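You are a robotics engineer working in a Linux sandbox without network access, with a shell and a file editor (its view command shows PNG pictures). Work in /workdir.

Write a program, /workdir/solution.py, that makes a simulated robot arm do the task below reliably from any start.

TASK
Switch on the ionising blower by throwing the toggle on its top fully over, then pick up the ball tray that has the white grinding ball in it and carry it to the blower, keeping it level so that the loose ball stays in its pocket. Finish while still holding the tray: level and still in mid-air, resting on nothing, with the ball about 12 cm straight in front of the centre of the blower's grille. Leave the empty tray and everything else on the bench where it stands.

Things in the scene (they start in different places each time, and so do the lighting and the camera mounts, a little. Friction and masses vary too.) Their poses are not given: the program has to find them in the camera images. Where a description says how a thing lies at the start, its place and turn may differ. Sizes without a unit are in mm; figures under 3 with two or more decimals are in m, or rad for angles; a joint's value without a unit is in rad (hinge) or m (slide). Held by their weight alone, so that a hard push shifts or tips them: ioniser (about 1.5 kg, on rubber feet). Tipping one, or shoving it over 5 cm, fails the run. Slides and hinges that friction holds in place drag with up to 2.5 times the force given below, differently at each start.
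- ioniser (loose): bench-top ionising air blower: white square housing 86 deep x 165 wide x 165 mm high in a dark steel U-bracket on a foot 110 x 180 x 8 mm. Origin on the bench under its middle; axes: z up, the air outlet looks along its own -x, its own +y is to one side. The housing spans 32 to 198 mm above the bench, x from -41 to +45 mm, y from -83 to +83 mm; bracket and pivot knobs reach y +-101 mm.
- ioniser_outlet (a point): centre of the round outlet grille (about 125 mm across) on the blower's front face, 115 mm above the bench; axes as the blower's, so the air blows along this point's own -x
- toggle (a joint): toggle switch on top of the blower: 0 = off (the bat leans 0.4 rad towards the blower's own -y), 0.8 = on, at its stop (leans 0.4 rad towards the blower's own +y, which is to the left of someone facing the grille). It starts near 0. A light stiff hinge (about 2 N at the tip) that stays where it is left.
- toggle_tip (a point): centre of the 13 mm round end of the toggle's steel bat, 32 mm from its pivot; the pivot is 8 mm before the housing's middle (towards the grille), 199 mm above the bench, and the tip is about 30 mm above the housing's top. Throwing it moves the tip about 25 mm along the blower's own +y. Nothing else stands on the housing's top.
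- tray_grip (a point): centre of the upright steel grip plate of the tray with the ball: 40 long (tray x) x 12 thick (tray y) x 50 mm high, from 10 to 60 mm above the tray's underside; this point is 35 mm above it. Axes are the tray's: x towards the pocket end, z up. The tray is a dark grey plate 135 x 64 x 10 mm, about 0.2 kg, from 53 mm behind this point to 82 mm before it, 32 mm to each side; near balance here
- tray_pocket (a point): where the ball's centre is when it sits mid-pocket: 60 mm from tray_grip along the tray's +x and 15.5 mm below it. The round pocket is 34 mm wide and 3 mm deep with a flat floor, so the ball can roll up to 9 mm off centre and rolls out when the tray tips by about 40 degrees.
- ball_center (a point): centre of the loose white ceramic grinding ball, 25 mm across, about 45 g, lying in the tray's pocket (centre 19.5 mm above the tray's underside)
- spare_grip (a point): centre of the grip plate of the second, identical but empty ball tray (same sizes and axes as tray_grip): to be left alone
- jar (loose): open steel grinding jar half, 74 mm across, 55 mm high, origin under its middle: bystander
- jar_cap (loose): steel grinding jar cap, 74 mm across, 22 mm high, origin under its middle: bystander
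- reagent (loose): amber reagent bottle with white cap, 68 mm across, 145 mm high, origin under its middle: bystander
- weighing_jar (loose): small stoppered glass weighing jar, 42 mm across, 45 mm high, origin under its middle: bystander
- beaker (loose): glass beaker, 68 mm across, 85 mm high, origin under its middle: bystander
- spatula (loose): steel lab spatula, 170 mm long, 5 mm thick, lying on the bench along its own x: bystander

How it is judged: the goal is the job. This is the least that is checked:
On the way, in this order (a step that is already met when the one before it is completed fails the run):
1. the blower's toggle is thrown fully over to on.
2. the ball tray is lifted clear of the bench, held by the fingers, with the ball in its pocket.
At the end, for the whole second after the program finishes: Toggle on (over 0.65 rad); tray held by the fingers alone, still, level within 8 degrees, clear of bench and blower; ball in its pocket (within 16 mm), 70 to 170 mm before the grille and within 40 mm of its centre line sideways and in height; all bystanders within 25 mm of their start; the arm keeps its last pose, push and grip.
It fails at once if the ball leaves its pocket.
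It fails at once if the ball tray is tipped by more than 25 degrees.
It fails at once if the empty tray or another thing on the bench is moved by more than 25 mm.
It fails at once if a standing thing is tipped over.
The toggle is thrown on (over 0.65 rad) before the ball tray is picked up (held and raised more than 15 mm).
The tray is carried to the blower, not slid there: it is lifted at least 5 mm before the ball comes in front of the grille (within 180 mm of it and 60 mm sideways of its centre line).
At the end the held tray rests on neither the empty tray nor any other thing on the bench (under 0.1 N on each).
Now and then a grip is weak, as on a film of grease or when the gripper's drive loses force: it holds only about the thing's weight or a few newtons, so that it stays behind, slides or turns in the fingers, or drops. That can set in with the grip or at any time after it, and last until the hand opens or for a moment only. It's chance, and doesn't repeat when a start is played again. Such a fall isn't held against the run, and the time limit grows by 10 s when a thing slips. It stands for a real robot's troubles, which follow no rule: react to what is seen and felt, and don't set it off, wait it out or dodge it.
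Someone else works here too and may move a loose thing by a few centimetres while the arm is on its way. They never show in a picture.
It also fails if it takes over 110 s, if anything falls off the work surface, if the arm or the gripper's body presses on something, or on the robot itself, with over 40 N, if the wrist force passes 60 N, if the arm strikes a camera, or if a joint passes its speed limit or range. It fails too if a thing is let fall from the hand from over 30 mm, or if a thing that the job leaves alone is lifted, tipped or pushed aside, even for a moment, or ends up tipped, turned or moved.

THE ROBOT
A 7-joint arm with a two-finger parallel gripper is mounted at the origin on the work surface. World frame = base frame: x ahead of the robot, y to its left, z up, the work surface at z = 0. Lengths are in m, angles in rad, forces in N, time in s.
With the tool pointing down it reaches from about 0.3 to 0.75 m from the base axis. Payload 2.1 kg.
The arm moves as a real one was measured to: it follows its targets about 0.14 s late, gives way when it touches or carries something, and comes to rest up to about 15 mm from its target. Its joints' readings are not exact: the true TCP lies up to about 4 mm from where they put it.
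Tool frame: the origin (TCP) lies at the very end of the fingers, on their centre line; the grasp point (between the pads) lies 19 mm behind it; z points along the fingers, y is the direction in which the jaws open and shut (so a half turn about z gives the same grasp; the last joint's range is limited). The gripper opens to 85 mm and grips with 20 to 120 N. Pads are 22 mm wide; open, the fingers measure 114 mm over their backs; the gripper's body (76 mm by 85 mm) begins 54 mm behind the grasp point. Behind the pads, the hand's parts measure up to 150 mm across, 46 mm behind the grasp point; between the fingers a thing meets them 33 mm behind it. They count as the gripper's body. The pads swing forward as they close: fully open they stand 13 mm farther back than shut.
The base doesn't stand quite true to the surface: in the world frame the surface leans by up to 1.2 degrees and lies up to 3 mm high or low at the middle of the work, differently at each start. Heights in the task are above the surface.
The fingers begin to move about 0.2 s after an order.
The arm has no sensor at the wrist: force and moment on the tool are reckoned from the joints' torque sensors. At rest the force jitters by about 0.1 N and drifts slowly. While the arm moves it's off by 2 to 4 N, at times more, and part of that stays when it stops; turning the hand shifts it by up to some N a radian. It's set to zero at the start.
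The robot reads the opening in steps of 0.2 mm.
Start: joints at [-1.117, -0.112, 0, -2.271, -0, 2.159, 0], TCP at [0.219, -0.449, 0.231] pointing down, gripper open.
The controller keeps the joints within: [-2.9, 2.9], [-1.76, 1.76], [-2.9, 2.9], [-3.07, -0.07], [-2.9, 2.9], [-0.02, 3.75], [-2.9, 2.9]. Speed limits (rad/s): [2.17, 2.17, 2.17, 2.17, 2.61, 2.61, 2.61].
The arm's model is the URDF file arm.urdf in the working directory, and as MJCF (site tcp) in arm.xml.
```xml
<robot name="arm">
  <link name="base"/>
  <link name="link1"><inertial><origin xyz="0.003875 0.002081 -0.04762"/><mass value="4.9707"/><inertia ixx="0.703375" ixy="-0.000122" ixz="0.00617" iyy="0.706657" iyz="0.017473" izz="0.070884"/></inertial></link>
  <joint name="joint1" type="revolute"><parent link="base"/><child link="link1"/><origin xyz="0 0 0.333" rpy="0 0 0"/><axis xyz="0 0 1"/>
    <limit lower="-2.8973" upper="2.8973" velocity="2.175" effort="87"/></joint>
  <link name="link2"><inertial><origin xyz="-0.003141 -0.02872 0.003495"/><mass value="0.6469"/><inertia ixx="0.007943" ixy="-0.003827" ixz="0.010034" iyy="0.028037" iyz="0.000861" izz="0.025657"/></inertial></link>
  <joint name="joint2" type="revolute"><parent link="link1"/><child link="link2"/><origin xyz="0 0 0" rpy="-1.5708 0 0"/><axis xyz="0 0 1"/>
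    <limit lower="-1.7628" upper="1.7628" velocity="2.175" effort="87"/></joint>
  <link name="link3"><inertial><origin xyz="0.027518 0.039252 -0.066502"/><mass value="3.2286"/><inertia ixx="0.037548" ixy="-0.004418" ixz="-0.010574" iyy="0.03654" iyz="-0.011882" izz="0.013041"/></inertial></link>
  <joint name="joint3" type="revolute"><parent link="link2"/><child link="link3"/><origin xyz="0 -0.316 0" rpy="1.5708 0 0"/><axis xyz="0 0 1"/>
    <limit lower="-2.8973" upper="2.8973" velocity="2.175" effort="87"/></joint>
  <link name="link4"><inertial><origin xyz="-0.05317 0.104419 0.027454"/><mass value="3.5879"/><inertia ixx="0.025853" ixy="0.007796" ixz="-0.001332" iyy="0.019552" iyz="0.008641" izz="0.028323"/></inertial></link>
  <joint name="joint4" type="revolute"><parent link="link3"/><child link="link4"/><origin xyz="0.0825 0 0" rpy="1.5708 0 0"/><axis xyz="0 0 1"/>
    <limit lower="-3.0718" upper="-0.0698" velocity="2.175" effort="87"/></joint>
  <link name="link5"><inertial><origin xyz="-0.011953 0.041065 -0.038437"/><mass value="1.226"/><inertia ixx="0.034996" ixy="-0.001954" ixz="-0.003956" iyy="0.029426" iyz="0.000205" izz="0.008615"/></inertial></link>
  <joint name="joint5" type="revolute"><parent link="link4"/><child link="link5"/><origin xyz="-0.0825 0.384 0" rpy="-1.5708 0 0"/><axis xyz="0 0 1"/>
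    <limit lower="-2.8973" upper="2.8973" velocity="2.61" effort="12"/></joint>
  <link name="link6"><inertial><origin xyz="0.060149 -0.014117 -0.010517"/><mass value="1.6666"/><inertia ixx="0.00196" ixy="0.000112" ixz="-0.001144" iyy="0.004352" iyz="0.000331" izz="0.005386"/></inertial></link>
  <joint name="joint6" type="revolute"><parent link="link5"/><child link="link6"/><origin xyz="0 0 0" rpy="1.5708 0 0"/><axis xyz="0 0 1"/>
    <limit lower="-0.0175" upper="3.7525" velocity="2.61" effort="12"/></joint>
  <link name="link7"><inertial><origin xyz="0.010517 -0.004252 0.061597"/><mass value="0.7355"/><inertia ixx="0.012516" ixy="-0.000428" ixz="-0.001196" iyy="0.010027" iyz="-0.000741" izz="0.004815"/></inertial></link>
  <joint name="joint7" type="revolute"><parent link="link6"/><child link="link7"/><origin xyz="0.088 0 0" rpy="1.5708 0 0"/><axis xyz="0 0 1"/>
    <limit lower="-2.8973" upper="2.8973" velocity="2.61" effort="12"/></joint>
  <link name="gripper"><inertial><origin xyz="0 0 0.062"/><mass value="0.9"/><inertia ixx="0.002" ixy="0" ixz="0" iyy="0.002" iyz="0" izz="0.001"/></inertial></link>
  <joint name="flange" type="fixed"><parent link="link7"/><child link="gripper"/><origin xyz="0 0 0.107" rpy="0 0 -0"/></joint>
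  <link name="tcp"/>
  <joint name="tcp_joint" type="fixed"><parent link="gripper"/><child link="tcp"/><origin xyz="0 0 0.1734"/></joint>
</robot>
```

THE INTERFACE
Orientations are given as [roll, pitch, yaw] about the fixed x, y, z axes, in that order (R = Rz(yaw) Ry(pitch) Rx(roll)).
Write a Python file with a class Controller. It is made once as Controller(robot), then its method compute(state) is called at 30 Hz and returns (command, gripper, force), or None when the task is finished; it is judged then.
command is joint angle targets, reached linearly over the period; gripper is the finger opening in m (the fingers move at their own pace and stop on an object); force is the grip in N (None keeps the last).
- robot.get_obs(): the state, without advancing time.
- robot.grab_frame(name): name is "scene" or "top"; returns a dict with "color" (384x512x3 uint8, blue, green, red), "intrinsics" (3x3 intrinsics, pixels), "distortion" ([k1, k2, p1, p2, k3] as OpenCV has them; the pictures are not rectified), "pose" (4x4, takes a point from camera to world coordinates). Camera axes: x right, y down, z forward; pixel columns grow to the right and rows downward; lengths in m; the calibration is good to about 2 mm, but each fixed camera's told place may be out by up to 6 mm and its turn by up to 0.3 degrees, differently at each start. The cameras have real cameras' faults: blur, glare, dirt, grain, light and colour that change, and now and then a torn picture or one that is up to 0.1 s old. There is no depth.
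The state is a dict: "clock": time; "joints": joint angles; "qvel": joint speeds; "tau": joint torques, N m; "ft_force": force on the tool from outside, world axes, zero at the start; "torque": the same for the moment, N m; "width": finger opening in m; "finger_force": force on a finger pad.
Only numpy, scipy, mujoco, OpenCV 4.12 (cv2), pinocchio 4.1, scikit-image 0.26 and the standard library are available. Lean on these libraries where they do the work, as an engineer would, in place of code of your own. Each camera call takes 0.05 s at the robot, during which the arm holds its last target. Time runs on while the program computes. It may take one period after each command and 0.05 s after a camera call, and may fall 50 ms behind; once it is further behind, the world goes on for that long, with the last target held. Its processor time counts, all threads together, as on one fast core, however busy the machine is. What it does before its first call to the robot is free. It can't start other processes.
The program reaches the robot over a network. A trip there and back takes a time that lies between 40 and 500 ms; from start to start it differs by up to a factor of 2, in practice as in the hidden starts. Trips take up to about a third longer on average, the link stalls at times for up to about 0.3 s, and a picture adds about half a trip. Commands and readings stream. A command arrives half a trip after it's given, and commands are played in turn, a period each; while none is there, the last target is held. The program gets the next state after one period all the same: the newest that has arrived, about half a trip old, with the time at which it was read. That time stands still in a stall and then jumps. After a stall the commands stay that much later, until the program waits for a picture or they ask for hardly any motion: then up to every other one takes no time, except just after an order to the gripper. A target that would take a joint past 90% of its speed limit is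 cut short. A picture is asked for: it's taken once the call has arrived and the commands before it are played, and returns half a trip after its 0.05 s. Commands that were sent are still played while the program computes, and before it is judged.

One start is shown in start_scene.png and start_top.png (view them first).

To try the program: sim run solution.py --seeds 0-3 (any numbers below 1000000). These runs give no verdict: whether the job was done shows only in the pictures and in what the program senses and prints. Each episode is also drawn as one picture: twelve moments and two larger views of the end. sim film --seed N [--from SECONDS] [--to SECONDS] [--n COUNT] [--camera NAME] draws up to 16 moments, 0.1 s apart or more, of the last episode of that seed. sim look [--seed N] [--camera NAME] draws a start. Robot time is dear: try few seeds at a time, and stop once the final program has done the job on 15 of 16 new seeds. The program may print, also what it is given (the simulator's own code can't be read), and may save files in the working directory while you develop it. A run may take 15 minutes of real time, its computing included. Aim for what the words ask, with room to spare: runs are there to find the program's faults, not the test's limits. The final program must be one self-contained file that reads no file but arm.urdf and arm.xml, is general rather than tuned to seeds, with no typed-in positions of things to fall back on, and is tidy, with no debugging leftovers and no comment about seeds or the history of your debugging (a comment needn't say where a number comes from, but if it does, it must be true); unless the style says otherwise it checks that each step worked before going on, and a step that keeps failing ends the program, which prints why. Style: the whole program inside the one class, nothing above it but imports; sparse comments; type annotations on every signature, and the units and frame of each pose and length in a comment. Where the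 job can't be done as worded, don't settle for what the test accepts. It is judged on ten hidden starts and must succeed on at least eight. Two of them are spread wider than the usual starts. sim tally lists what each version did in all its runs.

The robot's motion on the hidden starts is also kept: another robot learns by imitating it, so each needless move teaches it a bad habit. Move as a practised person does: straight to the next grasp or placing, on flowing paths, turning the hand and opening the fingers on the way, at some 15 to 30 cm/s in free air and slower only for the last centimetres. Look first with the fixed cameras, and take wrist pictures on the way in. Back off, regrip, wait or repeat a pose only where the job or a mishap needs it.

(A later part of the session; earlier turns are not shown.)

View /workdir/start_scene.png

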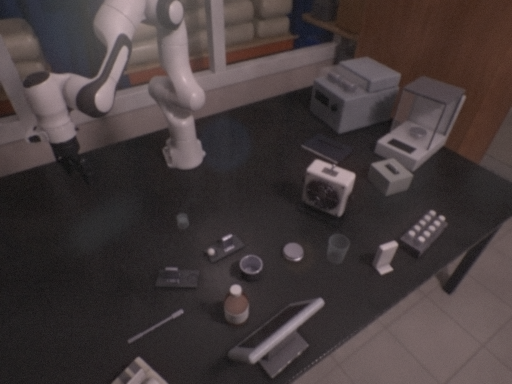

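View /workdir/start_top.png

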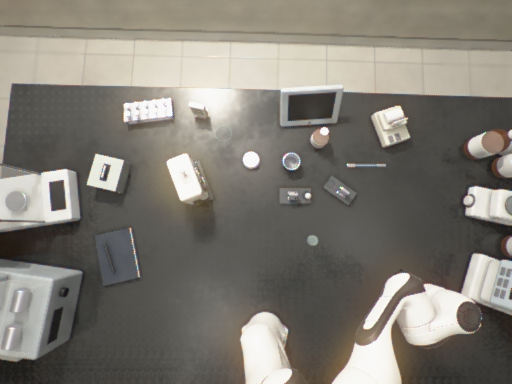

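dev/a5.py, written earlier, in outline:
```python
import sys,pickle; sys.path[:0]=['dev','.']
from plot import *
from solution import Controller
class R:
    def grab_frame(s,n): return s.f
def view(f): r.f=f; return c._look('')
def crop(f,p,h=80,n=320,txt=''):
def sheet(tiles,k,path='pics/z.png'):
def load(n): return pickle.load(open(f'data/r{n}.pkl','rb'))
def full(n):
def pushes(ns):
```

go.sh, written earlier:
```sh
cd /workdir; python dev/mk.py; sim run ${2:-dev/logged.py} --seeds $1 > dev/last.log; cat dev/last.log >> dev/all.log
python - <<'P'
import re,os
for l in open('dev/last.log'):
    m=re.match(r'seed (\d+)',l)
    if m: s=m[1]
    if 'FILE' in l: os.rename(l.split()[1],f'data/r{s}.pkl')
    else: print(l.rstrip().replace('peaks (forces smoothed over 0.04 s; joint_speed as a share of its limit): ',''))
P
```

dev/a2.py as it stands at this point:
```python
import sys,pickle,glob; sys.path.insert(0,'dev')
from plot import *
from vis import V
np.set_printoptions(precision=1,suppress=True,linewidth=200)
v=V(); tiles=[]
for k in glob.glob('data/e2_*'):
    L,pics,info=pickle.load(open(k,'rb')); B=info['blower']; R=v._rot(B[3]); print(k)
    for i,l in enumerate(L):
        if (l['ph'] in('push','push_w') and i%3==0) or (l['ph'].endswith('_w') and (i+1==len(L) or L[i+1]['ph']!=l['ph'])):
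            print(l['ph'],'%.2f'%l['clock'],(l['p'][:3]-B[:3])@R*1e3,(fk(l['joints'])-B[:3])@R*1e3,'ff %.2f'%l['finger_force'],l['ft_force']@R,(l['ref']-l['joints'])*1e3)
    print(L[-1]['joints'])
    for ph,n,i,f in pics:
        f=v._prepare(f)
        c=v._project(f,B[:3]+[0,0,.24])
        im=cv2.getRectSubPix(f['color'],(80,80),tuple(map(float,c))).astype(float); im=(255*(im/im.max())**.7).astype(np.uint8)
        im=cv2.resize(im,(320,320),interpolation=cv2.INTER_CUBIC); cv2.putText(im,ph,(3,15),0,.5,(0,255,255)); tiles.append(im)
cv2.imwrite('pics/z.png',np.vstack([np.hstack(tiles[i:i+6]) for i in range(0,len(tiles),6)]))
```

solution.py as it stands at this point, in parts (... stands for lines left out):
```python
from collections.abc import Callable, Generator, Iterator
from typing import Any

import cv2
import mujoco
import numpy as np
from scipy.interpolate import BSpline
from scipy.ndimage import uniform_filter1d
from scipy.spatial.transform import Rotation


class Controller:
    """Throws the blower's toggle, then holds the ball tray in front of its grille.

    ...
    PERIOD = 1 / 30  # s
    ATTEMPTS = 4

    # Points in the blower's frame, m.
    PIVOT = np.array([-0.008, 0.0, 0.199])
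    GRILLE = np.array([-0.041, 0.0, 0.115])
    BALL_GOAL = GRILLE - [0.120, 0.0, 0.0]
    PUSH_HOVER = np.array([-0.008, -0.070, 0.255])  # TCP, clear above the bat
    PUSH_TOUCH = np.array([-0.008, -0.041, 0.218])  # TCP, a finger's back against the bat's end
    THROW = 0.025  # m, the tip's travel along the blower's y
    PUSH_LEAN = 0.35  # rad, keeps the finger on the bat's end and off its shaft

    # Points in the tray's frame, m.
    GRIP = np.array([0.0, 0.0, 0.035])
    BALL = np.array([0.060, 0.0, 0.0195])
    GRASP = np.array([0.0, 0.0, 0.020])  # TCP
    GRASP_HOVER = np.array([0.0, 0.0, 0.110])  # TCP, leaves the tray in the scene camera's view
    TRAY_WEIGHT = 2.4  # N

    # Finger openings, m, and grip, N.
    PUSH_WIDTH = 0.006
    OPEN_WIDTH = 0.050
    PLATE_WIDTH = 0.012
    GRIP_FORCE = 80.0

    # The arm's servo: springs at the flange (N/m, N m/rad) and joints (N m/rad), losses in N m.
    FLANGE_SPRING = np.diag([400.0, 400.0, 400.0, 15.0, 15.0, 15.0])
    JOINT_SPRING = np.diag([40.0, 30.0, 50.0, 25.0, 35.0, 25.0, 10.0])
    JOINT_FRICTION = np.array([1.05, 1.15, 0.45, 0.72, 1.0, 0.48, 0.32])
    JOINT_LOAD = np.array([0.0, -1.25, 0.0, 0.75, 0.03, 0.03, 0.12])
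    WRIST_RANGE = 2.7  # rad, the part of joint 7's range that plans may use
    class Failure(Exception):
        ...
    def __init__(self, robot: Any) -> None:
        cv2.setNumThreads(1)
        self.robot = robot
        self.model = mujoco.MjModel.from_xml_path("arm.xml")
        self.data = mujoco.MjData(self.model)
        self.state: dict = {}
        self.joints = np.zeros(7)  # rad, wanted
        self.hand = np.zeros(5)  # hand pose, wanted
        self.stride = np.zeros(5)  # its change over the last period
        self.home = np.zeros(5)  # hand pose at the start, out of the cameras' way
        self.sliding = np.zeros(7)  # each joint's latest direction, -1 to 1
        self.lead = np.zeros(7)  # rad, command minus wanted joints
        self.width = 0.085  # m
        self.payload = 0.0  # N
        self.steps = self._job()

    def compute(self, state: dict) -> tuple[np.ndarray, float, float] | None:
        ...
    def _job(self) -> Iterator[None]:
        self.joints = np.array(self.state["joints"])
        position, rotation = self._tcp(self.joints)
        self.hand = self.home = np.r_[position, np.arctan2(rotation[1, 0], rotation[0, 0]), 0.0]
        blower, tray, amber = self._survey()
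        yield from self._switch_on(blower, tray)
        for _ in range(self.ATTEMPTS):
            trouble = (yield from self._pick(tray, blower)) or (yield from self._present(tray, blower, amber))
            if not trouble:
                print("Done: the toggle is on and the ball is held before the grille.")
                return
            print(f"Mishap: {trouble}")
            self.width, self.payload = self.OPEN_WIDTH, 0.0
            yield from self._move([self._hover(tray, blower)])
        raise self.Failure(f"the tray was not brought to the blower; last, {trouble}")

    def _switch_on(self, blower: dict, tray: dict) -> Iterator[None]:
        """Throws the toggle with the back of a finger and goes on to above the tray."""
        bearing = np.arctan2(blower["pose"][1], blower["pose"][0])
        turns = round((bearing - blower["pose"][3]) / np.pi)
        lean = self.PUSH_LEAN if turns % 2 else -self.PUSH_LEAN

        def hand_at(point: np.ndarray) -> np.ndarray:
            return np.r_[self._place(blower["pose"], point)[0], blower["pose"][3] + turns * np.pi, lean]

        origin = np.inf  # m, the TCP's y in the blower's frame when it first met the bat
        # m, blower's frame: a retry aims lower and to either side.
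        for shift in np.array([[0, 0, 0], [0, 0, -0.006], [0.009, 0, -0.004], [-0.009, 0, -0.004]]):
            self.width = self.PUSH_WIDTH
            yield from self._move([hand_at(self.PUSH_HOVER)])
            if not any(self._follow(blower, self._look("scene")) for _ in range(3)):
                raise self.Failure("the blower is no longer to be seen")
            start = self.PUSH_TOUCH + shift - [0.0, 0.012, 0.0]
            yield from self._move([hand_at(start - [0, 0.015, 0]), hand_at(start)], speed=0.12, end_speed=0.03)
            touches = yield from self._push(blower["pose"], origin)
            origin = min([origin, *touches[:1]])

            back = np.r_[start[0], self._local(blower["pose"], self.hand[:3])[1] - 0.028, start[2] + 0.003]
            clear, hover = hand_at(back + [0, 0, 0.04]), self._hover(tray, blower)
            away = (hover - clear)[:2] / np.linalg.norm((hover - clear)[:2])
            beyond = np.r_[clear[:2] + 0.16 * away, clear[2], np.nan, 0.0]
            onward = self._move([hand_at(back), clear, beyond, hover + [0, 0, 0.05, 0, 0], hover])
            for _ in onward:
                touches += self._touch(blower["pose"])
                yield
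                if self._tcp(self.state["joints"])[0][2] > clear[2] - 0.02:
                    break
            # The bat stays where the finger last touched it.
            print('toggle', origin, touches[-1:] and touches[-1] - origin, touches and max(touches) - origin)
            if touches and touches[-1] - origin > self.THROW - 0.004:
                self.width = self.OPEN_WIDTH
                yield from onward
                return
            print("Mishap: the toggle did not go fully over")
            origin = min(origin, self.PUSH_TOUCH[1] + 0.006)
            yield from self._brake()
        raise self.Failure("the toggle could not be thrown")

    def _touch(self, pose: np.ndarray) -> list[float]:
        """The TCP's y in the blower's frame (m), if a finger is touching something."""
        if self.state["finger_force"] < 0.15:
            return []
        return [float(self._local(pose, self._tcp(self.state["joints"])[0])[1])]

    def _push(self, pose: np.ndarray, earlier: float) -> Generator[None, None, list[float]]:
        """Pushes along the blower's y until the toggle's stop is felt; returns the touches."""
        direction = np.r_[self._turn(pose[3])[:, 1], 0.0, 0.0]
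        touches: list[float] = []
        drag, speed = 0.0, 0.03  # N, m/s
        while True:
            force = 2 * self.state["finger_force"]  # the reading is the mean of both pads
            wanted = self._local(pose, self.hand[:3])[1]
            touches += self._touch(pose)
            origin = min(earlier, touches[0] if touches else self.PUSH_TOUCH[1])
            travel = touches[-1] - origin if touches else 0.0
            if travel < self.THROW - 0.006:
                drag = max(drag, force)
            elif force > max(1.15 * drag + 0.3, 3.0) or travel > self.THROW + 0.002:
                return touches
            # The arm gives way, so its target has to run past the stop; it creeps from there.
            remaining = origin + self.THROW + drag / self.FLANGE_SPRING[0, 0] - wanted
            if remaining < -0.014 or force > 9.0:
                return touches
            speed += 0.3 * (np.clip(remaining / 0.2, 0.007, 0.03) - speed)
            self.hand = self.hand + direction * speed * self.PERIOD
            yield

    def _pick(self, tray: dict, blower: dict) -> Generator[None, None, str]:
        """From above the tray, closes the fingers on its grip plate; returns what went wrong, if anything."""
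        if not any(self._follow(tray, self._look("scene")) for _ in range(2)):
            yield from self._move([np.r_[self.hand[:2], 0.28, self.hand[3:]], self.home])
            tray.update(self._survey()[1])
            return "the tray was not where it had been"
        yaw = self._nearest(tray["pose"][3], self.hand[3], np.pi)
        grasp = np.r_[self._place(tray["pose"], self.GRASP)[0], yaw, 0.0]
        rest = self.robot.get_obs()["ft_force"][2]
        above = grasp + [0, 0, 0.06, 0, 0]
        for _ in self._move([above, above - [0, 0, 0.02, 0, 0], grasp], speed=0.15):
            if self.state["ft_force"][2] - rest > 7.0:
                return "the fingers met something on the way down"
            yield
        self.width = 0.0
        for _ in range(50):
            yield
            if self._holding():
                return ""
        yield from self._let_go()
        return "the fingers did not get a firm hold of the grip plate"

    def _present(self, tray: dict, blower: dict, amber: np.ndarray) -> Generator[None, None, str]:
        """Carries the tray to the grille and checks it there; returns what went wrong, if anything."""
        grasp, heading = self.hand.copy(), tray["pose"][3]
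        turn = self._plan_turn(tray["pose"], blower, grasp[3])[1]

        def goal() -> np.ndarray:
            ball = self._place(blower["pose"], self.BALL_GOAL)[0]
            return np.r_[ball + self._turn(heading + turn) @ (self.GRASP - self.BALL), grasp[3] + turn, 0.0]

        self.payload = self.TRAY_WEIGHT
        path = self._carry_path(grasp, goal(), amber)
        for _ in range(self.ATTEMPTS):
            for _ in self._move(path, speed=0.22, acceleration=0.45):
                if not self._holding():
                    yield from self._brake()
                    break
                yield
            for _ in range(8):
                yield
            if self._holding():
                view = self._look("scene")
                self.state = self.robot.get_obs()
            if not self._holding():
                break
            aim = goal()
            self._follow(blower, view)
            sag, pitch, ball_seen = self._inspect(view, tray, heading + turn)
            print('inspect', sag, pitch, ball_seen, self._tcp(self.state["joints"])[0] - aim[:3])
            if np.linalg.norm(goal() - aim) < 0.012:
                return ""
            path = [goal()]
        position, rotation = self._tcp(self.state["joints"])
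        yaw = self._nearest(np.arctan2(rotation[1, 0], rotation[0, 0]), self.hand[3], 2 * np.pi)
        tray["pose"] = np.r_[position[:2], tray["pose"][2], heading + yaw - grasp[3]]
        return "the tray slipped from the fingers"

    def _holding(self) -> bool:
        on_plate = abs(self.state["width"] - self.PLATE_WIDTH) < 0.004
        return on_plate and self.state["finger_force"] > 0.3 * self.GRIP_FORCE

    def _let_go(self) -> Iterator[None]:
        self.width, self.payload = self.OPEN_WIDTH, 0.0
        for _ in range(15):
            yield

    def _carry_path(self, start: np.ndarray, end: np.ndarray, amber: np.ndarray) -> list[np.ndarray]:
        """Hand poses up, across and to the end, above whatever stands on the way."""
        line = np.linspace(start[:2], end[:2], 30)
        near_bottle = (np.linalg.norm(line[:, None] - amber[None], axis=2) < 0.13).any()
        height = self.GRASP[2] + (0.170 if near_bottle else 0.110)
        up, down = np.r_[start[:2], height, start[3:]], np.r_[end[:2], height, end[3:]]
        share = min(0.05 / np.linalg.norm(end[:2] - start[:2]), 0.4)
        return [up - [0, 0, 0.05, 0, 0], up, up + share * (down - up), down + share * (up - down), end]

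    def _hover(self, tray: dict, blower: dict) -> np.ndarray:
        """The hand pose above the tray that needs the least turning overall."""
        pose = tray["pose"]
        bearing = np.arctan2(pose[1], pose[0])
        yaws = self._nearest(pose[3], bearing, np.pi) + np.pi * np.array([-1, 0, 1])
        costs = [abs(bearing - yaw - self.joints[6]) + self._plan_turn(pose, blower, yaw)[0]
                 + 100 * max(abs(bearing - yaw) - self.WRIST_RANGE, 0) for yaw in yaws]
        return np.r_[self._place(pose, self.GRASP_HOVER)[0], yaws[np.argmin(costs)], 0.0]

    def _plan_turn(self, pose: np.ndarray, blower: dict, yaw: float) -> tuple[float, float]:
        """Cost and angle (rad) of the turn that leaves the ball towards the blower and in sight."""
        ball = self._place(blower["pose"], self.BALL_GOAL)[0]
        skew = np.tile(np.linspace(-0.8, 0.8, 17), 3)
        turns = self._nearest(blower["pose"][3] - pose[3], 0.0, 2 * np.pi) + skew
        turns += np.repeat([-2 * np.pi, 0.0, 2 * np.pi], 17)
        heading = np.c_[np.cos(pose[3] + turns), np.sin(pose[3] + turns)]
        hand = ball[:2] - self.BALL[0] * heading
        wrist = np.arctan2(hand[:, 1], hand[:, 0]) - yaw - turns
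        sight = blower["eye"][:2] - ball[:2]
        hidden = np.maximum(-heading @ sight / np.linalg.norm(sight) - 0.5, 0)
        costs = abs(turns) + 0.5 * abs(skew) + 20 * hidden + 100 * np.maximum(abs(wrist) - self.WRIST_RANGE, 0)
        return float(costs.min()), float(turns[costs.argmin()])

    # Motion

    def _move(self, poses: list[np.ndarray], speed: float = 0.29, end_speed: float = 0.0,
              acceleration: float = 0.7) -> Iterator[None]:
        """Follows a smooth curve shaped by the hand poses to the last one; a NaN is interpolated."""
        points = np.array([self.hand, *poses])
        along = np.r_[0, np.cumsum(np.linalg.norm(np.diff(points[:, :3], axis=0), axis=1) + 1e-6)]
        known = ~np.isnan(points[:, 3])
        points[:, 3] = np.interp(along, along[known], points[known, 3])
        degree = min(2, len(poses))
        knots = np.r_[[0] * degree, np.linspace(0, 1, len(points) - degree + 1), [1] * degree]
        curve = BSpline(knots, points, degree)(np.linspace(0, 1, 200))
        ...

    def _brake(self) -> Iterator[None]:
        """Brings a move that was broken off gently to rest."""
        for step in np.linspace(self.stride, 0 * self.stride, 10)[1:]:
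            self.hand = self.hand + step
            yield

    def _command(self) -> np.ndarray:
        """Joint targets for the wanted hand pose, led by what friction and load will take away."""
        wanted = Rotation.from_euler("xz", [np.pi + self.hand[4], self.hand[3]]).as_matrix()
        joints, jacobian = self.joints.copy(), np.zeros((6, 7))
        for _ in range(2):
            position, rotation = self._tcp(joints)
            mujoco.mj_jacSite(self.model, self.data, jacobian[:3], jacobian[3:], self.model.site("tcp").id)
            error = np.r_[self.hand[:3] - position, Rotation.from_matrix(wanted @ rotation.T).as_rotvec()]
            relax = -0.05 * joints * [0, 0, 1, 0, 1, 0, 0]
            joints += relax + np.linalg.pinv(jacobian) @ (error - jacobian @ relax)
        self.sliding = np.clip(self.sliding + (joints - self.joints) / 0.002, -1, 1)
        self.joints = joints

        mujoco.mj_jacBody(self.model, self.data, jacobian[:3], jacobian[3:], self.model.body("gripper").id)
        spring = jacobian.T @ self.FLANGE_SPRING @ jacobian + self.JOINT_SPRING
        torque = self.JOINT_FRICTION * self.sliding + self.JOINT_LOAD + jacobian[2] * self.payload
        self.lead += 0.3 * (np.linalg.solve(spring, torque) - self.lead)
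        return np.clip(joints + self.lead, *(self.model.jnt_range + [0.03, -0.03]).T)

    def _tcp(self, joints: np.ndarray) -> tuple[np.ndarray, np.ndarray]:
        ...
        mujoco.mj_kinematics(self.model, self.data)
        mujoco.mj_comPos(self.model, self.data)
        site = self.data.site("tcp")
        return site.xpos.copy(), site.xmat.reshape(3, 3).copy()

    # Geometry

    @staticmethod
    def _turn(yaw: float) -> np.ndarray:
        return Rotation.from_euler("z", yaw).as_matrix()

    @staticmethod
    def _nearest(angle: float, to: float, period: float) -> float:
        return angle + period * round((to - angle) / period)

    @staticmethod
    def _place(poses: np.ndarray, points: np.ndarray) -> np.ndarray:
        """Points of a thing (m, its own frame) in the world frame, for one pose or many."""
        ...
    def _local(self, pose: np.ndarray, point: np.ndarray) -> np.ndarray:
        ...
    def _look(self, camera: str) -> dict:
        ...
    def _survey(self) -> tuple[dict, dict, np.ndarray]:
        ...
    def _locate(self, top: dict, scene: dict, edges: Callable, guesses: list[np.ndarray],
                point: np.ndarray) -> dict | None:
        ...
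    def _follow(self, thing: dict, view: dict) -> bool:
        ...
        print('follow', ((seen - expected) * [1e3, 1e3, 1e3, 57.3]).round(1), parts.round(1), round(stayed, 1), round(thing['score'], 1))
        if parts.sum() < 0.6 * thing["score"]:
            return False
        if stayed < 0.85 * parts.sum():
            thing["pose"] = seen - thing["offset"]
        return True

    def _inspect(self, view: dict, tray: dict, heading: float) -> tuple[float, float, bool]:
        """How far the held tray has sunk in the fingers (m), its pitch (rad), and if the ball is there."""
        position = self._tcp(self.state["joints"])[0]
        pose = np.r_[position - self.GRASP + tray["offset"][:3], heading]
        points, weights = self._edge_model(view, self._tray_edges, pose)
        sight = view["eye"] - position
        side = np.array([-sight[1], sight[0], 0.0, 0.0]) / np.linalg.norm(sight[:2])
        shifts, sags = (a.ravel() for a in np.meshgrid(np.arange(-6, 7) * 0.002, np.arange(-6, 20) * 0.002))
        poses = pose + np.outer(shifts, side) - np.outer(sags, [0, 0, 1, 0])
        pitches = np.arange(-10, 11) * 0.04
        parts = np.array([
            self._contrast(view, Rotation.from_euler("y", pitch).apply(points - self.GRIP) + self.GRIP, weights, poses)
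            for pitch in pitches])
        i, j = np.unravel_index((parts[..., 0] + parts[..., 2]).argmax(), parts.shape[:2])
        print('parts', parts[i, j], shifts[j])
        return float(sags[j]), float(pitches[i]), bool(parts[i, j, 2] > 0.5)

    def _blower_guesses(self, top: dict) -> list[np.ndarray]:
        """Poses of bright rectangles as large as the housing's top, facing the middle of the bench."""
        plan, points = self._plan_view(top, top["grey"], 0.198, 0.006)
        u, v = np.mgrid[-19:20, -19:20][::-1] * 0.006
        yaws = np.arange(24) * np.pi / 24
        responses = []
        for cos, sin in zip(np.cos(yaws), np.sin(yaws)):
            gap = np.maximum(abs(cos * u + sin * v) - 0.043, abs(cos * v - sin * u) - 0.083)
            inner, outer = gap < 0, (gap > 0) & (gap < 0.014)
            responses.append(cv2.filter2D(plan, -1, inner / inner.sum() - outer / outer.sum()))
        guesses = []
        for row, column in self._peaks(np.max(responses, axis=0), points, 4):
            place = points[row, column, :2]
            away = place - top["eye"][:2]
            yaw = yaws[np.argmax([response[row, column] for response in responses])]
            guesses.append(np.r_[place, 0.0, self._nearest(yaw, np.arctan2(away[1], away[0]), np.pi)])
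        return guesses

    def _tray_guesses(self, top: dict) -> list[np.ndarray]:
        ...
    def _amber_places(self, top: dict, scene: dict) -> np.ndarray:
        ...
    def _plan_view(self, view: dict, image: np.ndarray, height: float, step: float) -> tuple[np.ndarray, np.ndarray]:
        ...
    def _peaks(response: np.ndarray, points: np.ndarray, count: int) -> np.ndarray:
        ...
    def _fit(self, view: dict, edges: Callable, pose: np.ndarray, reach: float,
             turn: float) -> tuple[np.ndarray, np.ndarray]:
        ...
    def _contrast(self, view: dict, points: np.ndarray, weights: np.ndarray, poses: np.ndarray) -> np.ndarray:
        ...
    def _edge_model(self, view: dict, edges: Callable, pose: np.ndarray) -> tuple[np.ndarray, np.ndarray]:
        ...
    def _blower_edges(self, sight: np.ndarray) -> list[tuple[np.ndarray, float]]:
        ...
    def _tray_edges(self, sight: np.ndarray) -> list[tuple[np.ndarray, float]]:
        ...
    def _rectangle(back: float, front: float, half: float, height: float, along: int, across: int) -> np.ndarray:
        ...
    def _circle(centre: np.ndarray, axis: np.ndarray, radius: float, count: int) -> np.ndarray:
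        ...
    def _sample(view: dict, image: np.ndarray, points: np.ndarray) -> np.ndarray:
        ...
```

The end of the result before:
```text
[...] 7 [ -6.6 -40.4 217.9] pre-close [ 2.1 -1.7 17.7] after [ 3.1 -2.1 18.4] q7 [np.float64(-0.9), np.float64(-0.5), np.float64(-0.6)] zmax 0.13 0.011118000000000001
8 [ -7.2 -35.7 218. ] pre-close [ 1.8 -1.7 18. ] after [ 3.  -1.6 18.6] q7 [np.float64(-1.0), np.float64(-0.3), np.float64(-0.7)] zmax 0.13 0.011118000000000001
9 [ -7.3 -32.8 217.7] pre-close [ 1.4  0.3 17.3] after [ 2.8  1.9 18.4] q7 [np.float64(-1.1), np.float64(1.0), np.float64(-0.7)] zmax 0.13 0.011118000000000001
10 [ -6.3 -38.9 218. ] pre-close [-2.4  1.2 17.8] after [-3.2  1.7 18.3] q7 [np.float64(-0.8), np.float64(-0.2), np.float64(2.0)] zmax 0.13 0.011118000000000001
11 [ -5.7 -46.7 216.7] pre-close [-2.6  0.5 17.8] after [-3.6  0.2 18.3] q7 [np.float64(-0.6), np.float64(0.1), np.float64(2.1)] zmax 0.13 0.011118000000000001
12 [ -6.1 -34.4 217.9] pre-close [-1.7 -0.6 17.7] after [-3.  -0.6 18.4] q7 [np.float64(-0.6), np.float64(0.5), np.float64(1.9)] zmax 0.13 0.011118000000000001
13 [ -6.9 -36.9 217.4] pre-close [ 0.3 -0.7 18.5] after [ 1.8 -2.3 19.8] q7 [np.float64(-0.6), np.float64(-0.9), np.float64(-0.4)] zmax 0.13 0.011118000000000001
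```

```bash
cd /workdir; python - <<'E'
s=open('solution.py').read()
a=s.index("        blower, tray, amber = self._survey()"); b=s.index("    def _carry_path(")
s=s[:a]+'''        blower, tray, amber = self._survey()
        yield from self._switch_on(blower, tray)
        for _ in range(self.ATTEMPTS):
            if (yield from self._reach(tray)) and (yield from self._deliver(tray, blower, amber)):
                print("Done: the toggle is on and the ball is held before the grille.")
                return
            yield from self._seek(tray, blower)
        raise self.Failure("the tray could not be picked up and carried")

    def _switch_on(self, blower: dict, tray: dict) -> Iterator[None]:
        """Throws the toggle with the back of a finger and goes on to above the tray."""
        bearing = np.arctan2(blower["pose"][1], blower["pose"][0])
        turns = round((bearing - blower["pose"][3]) / np.pi)
        lean = self.PUSH_LEAN if turns % 2 else -self.PUSH_LEAN

        def hand_at(point: np.ndarray) -> np.ndarray:
            return np.r_[self._place(blower["pose"], point)[0], blower["pose"][3] + turns * np.pi, lean]

        met = np.full(2, np.inf)
        for shift in self.PUSH_SHIFTS:
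            self.width = self.PUSH_WIDTH
            yield from self._move([hand_at(self.PUSH_HOVER)])
            if not any(self._follow(blower, self._look("scene")) for _ in range(3)):
                raise self.Failure("the blower is no longer to be seen")
            start = self.PUSH_TOUCH + shift - [0.0, 0.013, 0.0]
            yield from self._move([hand_at(start - [0, 0.010, 0]), hand_at(start)], speed=0.12, end_speed=0.03)
            met, left = yield from self._push(blower["pose"], met)

            back = self._local(blower["pose"], self.hand[:3]) + [0.0, -0.028, 0.003]
            clear, hover = hand_at(back + [0, 0, 0.04]), self._hover(tray, blower)
            away = (hover - clear)[:2] / np.linalg.norm((hover - clear)[:2])
            beyond = np.r_[clear[:2] + 0.16 * away, clear[2], np.nan, 0.0]
            onward = self._move([hand_at(back), clear, beyond, hover + [0, 0, 0.06, 0, 0], hover])
            # The bat stays where the finger last touches it on the way back.
            for _ in onward:
                yield
                place, force = self._feel(blower["pose"])
                if force > self.TOUCH_FORCE:
                    left = place[1]
                elif place[2] > back[2] + 0.02:
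                    break
            print('toggle', (met * 1e3).round(1), round(1e3 * (left - met[0]), 1))
            if left - met[0] > self.THROW - 0.0035:
                self.width = self.OPEN_WIDTH
                yield from onward
                return
            print("Mishap: the toggle did not go fully over.")
            met = np.minimum(met, self.PUSH_TOUCH[1] + 0.006)
            yield from self._brake()
        raise self.Failure("the toggle could not be thrown")

    def _push(self, pose: np.ndarray, met: np.ndarray) -> Generator[None, None, tuple[np.ndarray, float]]:
        """Pushes along the blower's y until the toggle's stop is felt.

        Returns the TCP's y in the blower's frame (m) in the readings just before and after the bat
        was first met, earlier pushes included, and at the last touch.
        """
        direction = np.r_[self._turn(pose[3])[:, 1], 0.0, 0.0]
        touches: list[tuple[float, float]] = []
        free, left, speed = self._feel(pose)[0][1], -np.inf, 0.03  # m, m, m/s
        while True:
            (_, y, _), force = self._feel(pose)
            if force > self.TOUCH_FORCE:
                met, left = np.minimum(met, [free, y]), y
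                touches.append((y, force))
            else:
                free = y
            drag = max((felt for at, felt in touches if y - 0.008 < at < y - 0.002), default=min(force, 3.0))
            at_stop = left - met[0] > self.THROW - 0.005 and force > drag + 0.7
            # The arm gives way, so its target has to run past the stop; it creeps from there.
            origin = met.mean() if np.isfinite(met[0]) else self.PUSH_TOUCH[1] + 0.003
            goal = origin + self.THROW + drag / self.FLANGE_SPRING[0, 0]
            remaining = goal - self._local(pose, self.hand[:3])[1]
            if at_stop or left - met[1] > self.THROW + 0.005 or remaining < -0.014 or force > 9.0:
                return met, left
            speed += 0.3 * (np.clip(remaining / 0.2, 0.007, 0.03) - speed)
            self.hand = self.hand + direction * speed * self.PERIOD
            yield

    def _feel(self, pose: np.ndarray) -> tuple[np.ndarray, float]:
        """The TCP in a thing's frame (m), and the force on one finger (N); the reading is a mean of two."""
        return self._local(pose, self._tcp(self.state["joints"])[0]), 2 * self.state["finger_force"]

    def _reach(self, tray: dict) -> Generator[None, None, bool]:
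        """From above the tray, lowers the open fingers to either side of its grip plate."""
        if not any(self._follow(tray, self._look("scene")) for _ in range(2)):
            print("Mishap: the tray is not where it was.")
            return False
        yaw = self._nearest(tray["pose"][3], self.hand[3], np.pi)
        grasp = np.r_[self._place(tray["pose"], self.GRASP)[0], yaw, 0.0]
        above = np.r_[self._place(tray["pose"], self.GRASP_HOVER)[0], yaw, 0.0]
        shifted = np.linalg.norm(above[:2] - self.hand[:2]) > 0.005
        for _ in self._move([above, (above + grasp) / 2, grasp] if shifted else [grasp], speed=0.10):
            yield
            if self.state["finger_force"] > 1.0:
                print("Mishap: a finger met something on the way down.")
                return False
        return True

    def _deliver(self, tray: dict, blower: dict, amber: np.ndarray) -> Generator[None, None, bool]:
        """Grips the tray and presents it, gripping anew if it is held badly; False if it is lost."""
        grasp = self.hand.copy()
        for tries_left in reversed(range(self.ATTEMPTS)):
            yield from self._close()
            if not self._on_plate():
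                print("Mishap: the fingers missed the grip plate.")
                return False
            if self._firm():
                self.payload = self.TRAY_WEIGHT
                if (yield from self._present(tray, blower, amber)):
                    return True
                if self._on_plate() and tries_left:
                    print("Mishap: the tray is held badly; putting it back to grip it anew.")
                    yield from self._carry(self._carry_path(self.hand, grasp, amber), self._on_plate)
                    yield from self._pause(0.2)
                if not self._on_plate():
                    print("Mishap: the tray slipped out of the fingers.")
                    return False
            else:
                print("Mishap: the grip is weak.")
            if tries_left:
                self.width, self.payload = self.OPEN_WIDTH, 0.0
                yield from self._pause(2.0, lambda: self.state["width"] > self.PLATE_WIDTH + 0.008)
        raise self.Failure("the fingers keep failing to hold the tray firm and level")

    def _present(self, tray: dict, blower: dict, amber: np.ndarray) -> Generator[None, None, bool]:
        """Carries the gripped tray to the grille; True once it is seen there, level and steady."""
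        turn = self._plan_turn(tray["pose"], blower, self.hand[3])[1]
        heading, yaw = tray["pose"][3] + turn, self.hand[3] + turn

        def goal(sag: float) -> np.ndarray:
            ball = self._place(blower["pose"], self.BALL_GOAL)[0]
            return np.r_[ball + self._turn(heading) @ (self.GRASP - self.BALL) + [0, 0, sag], yaw, 0.0]

        path, known_sag = self._carry_path(self.hand, goal(0.0), amber), 0.0
        for _ in range(self.ATTEMPTS):
            yield from self._carry(path, self._firm)
            if not self._firm():
                return False
            if np.linalg.norm(self.hand - path[-1]) > 0.002:
                print("Mishap: the grip weakened for a moment.")
                path = self._carry_path(self.hand, path[-1], amber)
                continue
            yield from self._pause(0.25)
            view = self._look("scene")
            sag, level, ball_seen = self._inspect(view, tray, heading)
            self._follow(blower, view)
            self.state = self.robot.get_obs()
            still_sliding = known_sag and sag > known_sag + 0.005
            if not self._firm() or not level or still_sliding:
                return False
            known_sag = known_sag or (sag if sag > 0.012 else 0.0)
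            path = [goal(known_sag)]
            if ball_seen and np.linalg.norm(path[0][:3] - self.hand[:3]) < 0.010:
                return True
        raise self.Failure("the ball could not be seen in its pocket before the grille")

    def _carry(self, path: list[np.ndarray], held: Callable[[], bool]) -> Iterator[None]:
        """Moves gently enough for the loose ball, and stops early if the hold fails."""
        for _ in self._move(path, speed=0.22, acceleration=0.45):
            yield
            if not held():
                yield from self._brake()
                return

    def _close(self) -> Iterator[None]:
        self.width = 0.0
        yield from self._pause(1.8, lambda: self._firm() or self.state["width"] < self.PLATE_WIDTH / 2)

    def _on_plate(self) -> bool:
        return abs(self.state["width"] - self.PLATE_WIDTH) < 0.004

    def _firm(self) -> bool:
        return self._on_plate() and self.state["finger_force"] > 0.3 * self.GRIP_FORCE

    def _seek(self, tray: dict, blower: dict) -> Iterator[None]:
        """Rises with open fingers, finds the tray again and goes to above it."""
        self.width, self.payload = self.OPEN_WIDTH, 0.0
        if self.hand[2] < self.GRASP_HOVER[2]:
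            yield from self._pause(0.4)
        if np.linalg.norm(self.hand[:2] - tray["pose"][:2]) < 0.03:
            yield from self._move([np.r_[self.hand[:2], tray["pose"][2] + self.GRASP_HOVER[2], self.hand[3:]]])
            if self._follow(tray, self._look("scene")):
                return
        # Swing away from the blower, out of the top camera's view.
        bearing = np.arctan2(self.hand[1], self.hand[0])
        aside = max(min(bearing, np.arctan2(tray["pose"][1], tray["pose"][0])) - 0.75, -1.3)
        up = np.r_[self.hand[:2], 0.25, self.hand[3:]]
        yield from self._move([up, np.r_[0.45 * np.cos(aside), 0.45 * np.sin(aside), up[2], up[3] + aside - bearing, 0]])
        tray.update(self._survey()[1])
        hover = self._hover(tray, blower)
        yield from self._move([hover + [0, 0, 0.10, 0, 0], hover])

'''+s[b:]
a=s.index("    def _carry_path("); b=s.index("    def _hover(")
s=s[:a]+'''    def _carry_path(self, start: np.ndarray, end: np.ndarray, amber: np.ndarray) -> list[np.ndarray]:
        """Hand poses up, across and down to the end, above whatever stands on the way."""
        line = np.linspace(start[:2], end[:2], 30)
        near_bottle = (np.linalg.norm(line[:, None] - amber[None], axis=2) < 0.13).any()
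        height = self.GRASP[2] + (0.170 if near_bottle else 0.110)
        up, down = np.r_[start[:2], height, start[3:]], np.r_[end[:2], height, end[3:]]
        across = (down - up) * 0.06 / max(np.linalg.norm(end[:2] - start[:2]), 0.15)
        rise = [(start + up) / 2, up] if height - start[2] > 0.03 else []
        fall = [down, (down + end) / 2] if height - end[2] > 0.03 else []
        return [*rise, up + across, down - across, *fall, end]

'''+s[b:]
a=s.index("    def _inspect("); b=s.index("    def _blower_guesses(")
s=s[:a]+'''    def _inspect(self, view: dict, tray: dict, heading: float) -> tuple[float, bool, bool]:
        """How far the held tray has sunk in the fingers (m), whether it is level and has its ball."""
        pose = np.r_[self.hand[:3] - self.GRASP + tray["offset"][:3], heading]
        points, weights = self._edge_model(view, self._held_tray_edges, pose)
        sight = view["eye"] - pose[:3]
        side = np.array([-sight[1], sight[0], 0.0, 0.0]) / np.linalg.norm(sight[:2])
        shifts, sags = np.meshgrid(np.arange(-11, 12) * 0.002, np.arange(-8, 21) * 0.002)
        poses = pose + np.outer(shifts, side) - np.outer(sags, [0, 0, 1, 0])
        pitches = np.arange(-12, 13) * 0.035
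        tilted = [Rotation.from_euler("y", pitch).apply(points - self.GRIP) + self.GRIP for pitch in pitches]
        parts = np.array([self._contrast(view, model, weights, poses) for model in tilted])
        near, far, wall, ball = parts.transpose(2, 0, 1).reshape(4, len(pitches), *sags.shape)
        ball = maximum_filter(ball, (1, 7, 9))  # it rolls about in its pocket
        scores = near + far + np.maximum(wall, 0) + ball
        best = np.unravel_index(scores.argmax(), scores.shape)
        level = scores.max() - scores[abs(pitches) < 0.08].max() < 0.25
        print('inspect', sags[best[1:]], round(pitches[best[0]] * 57.3), round(scores.max() - scores[abs(pitches) < 0.08].max(), 2), round(ball[best], 1), shifts[best[1:]])
        return float(sags[best[1:]]), bool(level), bool(ball[best] > 0.4)

'''+s[b:]
s=s.replace('''    @staticmethod
    def _rectangle(''','''    def _held_tray_edges(self, sight: np.ndarray) -> list[tuple[np.ndarray, float]]:
        """The plate's near and far edges, its dark wall and the ball (m, tray's frame), with weights."""
        plate = self._rectangle(-0.053, 0.082, 0.032, 0.010, 24, 10)
        depth, breadth = (plate[:, :2] @ [[sight[0], -sight[1]], [sight[1], sight[0]]]).T / np.linalg.norm(sight[:2])
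        behind_fingers = (depth < 0) & (abs(breadth) < 0.025)
        behind_ball = np.linalg.norm(np.cross(plate[:, :3] - self.BALL, sight), axis=1) < 0.02
        seen, near = ~(behind_fingers | behind_ball), plate[:, 3:] @ sight > 0
        wall = plate[near] * [1, 1, 0, 0, 0, 0] + [0, 0, 0, 0, 0, 1]
        return [(plate[seen & near], 1.5), (plate[seen & ~near], 1.0), (wall, 1.0),
                (self._circle(self.BALL, sight, 0.0125, 12), 0.7)]

    @staticmethod
    def _rectangle(''')
s=s.replace('''    def _command(self)''','''    def _pause(self, seconds: float, until: Callable[[], bool] = bool) -> Iterator[None]:
        for _ in range(round(seconds / self.PERIOD)):
            yield
            if until():
                return

    def _command(self)''')
s=s.replace("import uniform_filter1d","import maximum_filter, uniform_filter1d")
s=s.replace("        self.home = np.zeros(5)  # hand pose at the start, out of the cameras' way\n","").replace("self.hand = self.home = ","self.hand = ")
s=s.replace("[-0.008, -0.070, 0.255]","[-0.008, -0.062, 0.251]").replace("PUSH_TOUCH = np.array([-0.008, -0.041, 0.218])","PUSH_TOUCH = np.array([-0.008, -0.041, 0.217])")
s=s.replace("    THROW = 0.025","    PUSH_SHIFTS = np.array([[0, 0, 0], [0, 0, -0.006], [0.009, 0, -0.004], [-0.009, 0, -0.004]])  # aim of each try\n    THROW = 0.025")
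s=s.replace("off its shaft\n","off its shaft\n    TOUCH_FORCE = 0.3  # N\n").replace("[0.0, 0.0, 0.110])  # TCP","[0.0, 0.0, 0.095])  # TCP").replace("GRIP_FORCE = 80.0","GRIP_FORCE = 60.0").replace("GRASP = np.array([0.0, 0.0, 0.020])","GRASP = np.array([0.0, 0.0, 0.021])")
open('solution.py','w').write(s)
E
bash dev/go.sh 14-23 | grep -v drawn;python -c "
import sys; sys.path.insert(0,'dev')
from a5 import *
pushes(range(14,24)); ends(range(14,24))
a=[cv2.imread('pics/'+x+'.png') for x in 'pz']; cv2.imwrite('pics/z.png',np.vstack(a))"
```

View /workdir/pics/z.png

```text
seed 14: ran (18.12 s, 0.47 s of it while the program computed)
  {'wrist_N': 5.21, 'joint_speed': 0.35}
  printed:
    follow [-0.  -0.   0.  -1.1] [4.8 2.5] 7.3 7.6
    toggle [-40.1 -39.1] 27.3
    follow [ 0.7 -0.7  0.   1.1] [2.8 1.3 2.3] 6.4 6.5
    inspect -0.004 0 0.0 2.3 0.0
    follow [ 0.7  1.3  0.  -2.9] [4.  2.5] 6.5 7.6
    Done: the toggle is on and the ball is held before the grille.
seed 15: ran (19.37 s, 0.33 s of it while the program computed)
  {'wrist_N': 4.91, 'joint_speed': 0.46}
  printed:
    follow [ 0.7 -0.7  0.   0.6] [4.4 1.8] 6.2 6.5
    toggle [-42.2 -41. ] 25.8
    follow [ 0.7 -0.   0.  -1.1] [2.2 1.4 1.8] 5.4 5.6
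    inspect 0.0 0 0.0 1.9 0.0
    follow [ 0.  -0.   0.   0.6] [4.6 1.7] 6.3 6.5
    Done: the toggle is on and the ball is held before the grille.
seed 16: ran (19.27 s, 0.37 s of it while the program computed)
  {'wrist_N': 4.37, 'joint_speed': 0.39}; upsets: ['ioniser was moved 20 mm at 4.3 s']
  printed:
    follow [20.  -5.3  0.   0.6] [4.9 2.1] 4.5 7.1
    toggle [-39.4 -38.6] 25.5
    follow [ 0.  -0.   0.   0.6] [2.8 0.6 1.8] 5.3 5.8
    inspect -0.002 0 0.0 1.6 0.006
    follow [0.  1.3 0.  1.7] [4.  1.5] 5.5 7.1
    Done: the toggle is on and the ball is held before the grille.
seed 17: ran (19.61 s, 0.38 s of it while the program computed)
  {'wrist_N': 6.24, 'joint_speed': 0.33}
  printed:
    follow [0.  0.7 0.  0. ] [6. 2.] 8.0 7.7
    toggle [-43.9 -43.1] 29.1
    follow [0.7 0.7 0.  0. ] [1.9 1.3 1.6] 4.8 4.7
    inspect -0.008 2 0.0 1.6 0.004
    follow [ 1.3 -0.   0.  -1.1] [5.8 1.9] 7.7 7.7
    Done: the toggle is on and the ball is held before the grille.
seed 18: ran (19.07 s, 0.39 s of it while the program computed)
  {'wrist_N': 5.36, 'joint_speed': 0.5}
  printed:
    follow [-0. -0.  0.  0.] [4.6 1.1] 5.7 6.0
    toggle [-37.  -36.1] 26.8
    follow [-0.6  2.   0.  -1.7] [1.2 1.4 0.9] 3.6 3.3
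    inspect 0.004 0 0.0 1.5 0.012
    follow [-0. -0.  0.  0.] [5.  1.1] 6.2 6.0
    Done: the toggle is on and the ball is held before the grille.
seed 19: ran (20.02 s, 0.34 s of it while the program computed)
  {'wrist_N': 5.12, 'joint_speed': 0.43}
  printed:
    follow [ 1.4 -0.7  0.  -0.6] [5.5 2.5] 8.0 8.1
    toggle [-41.7 -40.3] 26.3
    follow [ 0.  -0.7  0.   0. ] [3.6 1.4 2.2] 7.3 7.4
    inspect -0.002 -2 0.0 1.8 0.0
    follow [-0.6  1.3  0.  -0.6] [5.5 2.2] 7.6 8.1
    Done: the toggle is on and the ball is held before the grille.
seed 20: ran (18.87 s, 0.42 s of it while the program computed)
  {'wrist_N': 5.23, 'joint_speed': 0.36}; upsets: ['ioniser was moved 26 mm at 4.3 s']
  printed:
    follow [-20.7  14.    0.    1.7] [3.6 1.7] 3.0 5.6
    toggle [-36.9 -36.5] 25.6
    follow [-1.3  0.6  0.  -0.6] [2.4 1.3 1.5] 5.1 3.8
    inspect 0.002 -2 0.0 1.4 -0.01
    follow [ 0.7  2.   0.  -0.6] [3.2 1.4] 4.6 5.6
    Done: the toggle is on and the ball is held before the grille.
seed 21: ran (19.24 s, 0.43 s of it while the program computed)
  {'wrist_N': 5.63, 'joint_speed': 0.28}
  printed:
    follow [ 0.7 -0.7  0.   0. ] [3.5 0.7] 4.2 5.0
    toggle [-38.  -37.3] 27.3
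    follow [0.7 0.7 0.  0. ] [1.6 0.8 1.5] 3.9 4.1
    inspect -0.012 2 0.0 1.6 -0.004
    follow [-2.7 -0.   0.  -1.1] [4.3 0.5] 4.9 5.0
    Done: the toggle is on and the ball is held before the grille.
seed 22: ran (19.22 s, 0.4 s of it while the program computed)
  {'wrist_N': 5.26, 'joint_speed': 0.38}
  printed:
    follow [ 0.7 -0.   0.   0.6] [6.  1.9] 7.9 8.4
    toggle [-38.7 -38. ] 25.6
    follow [ 0.7  0.7  0.  -0.6] [3.  2.  2.2] 7.2 7.4
    inspect 0.004 -4 0.0 2.4 0.006
    follow [ 0.  -0.   0.  -0.6] [6.5 1.8] 8.3 8.4
    Done: the toggle is on and the ball is held before the grille.
seed 23: ran (18.3 s, 0.37 s of it while the program computed)
  {'wrist_N': 5.25, 'joint_speed': 0.33}; upsets: ['ioniser was moved 27 mm at 3.6 s']
  printed:
    follow [24.  14.   0.   2.9] [4.2 1.4] 2.7 6.5
    toggle [-31.3 -30.6] 24.6
    follow [-0. -0.  0.  0.] [2.4 1.3 2.1] 5.8 6.2
    inspect -0.004 -2 0.0 2.1 -0.002
    follow [-0.6  1.3  0.  -2.3] [4.9 1.5] 6.4 6.5
    Done: the toggle is on and the ball is held before the grille.
10 run
```

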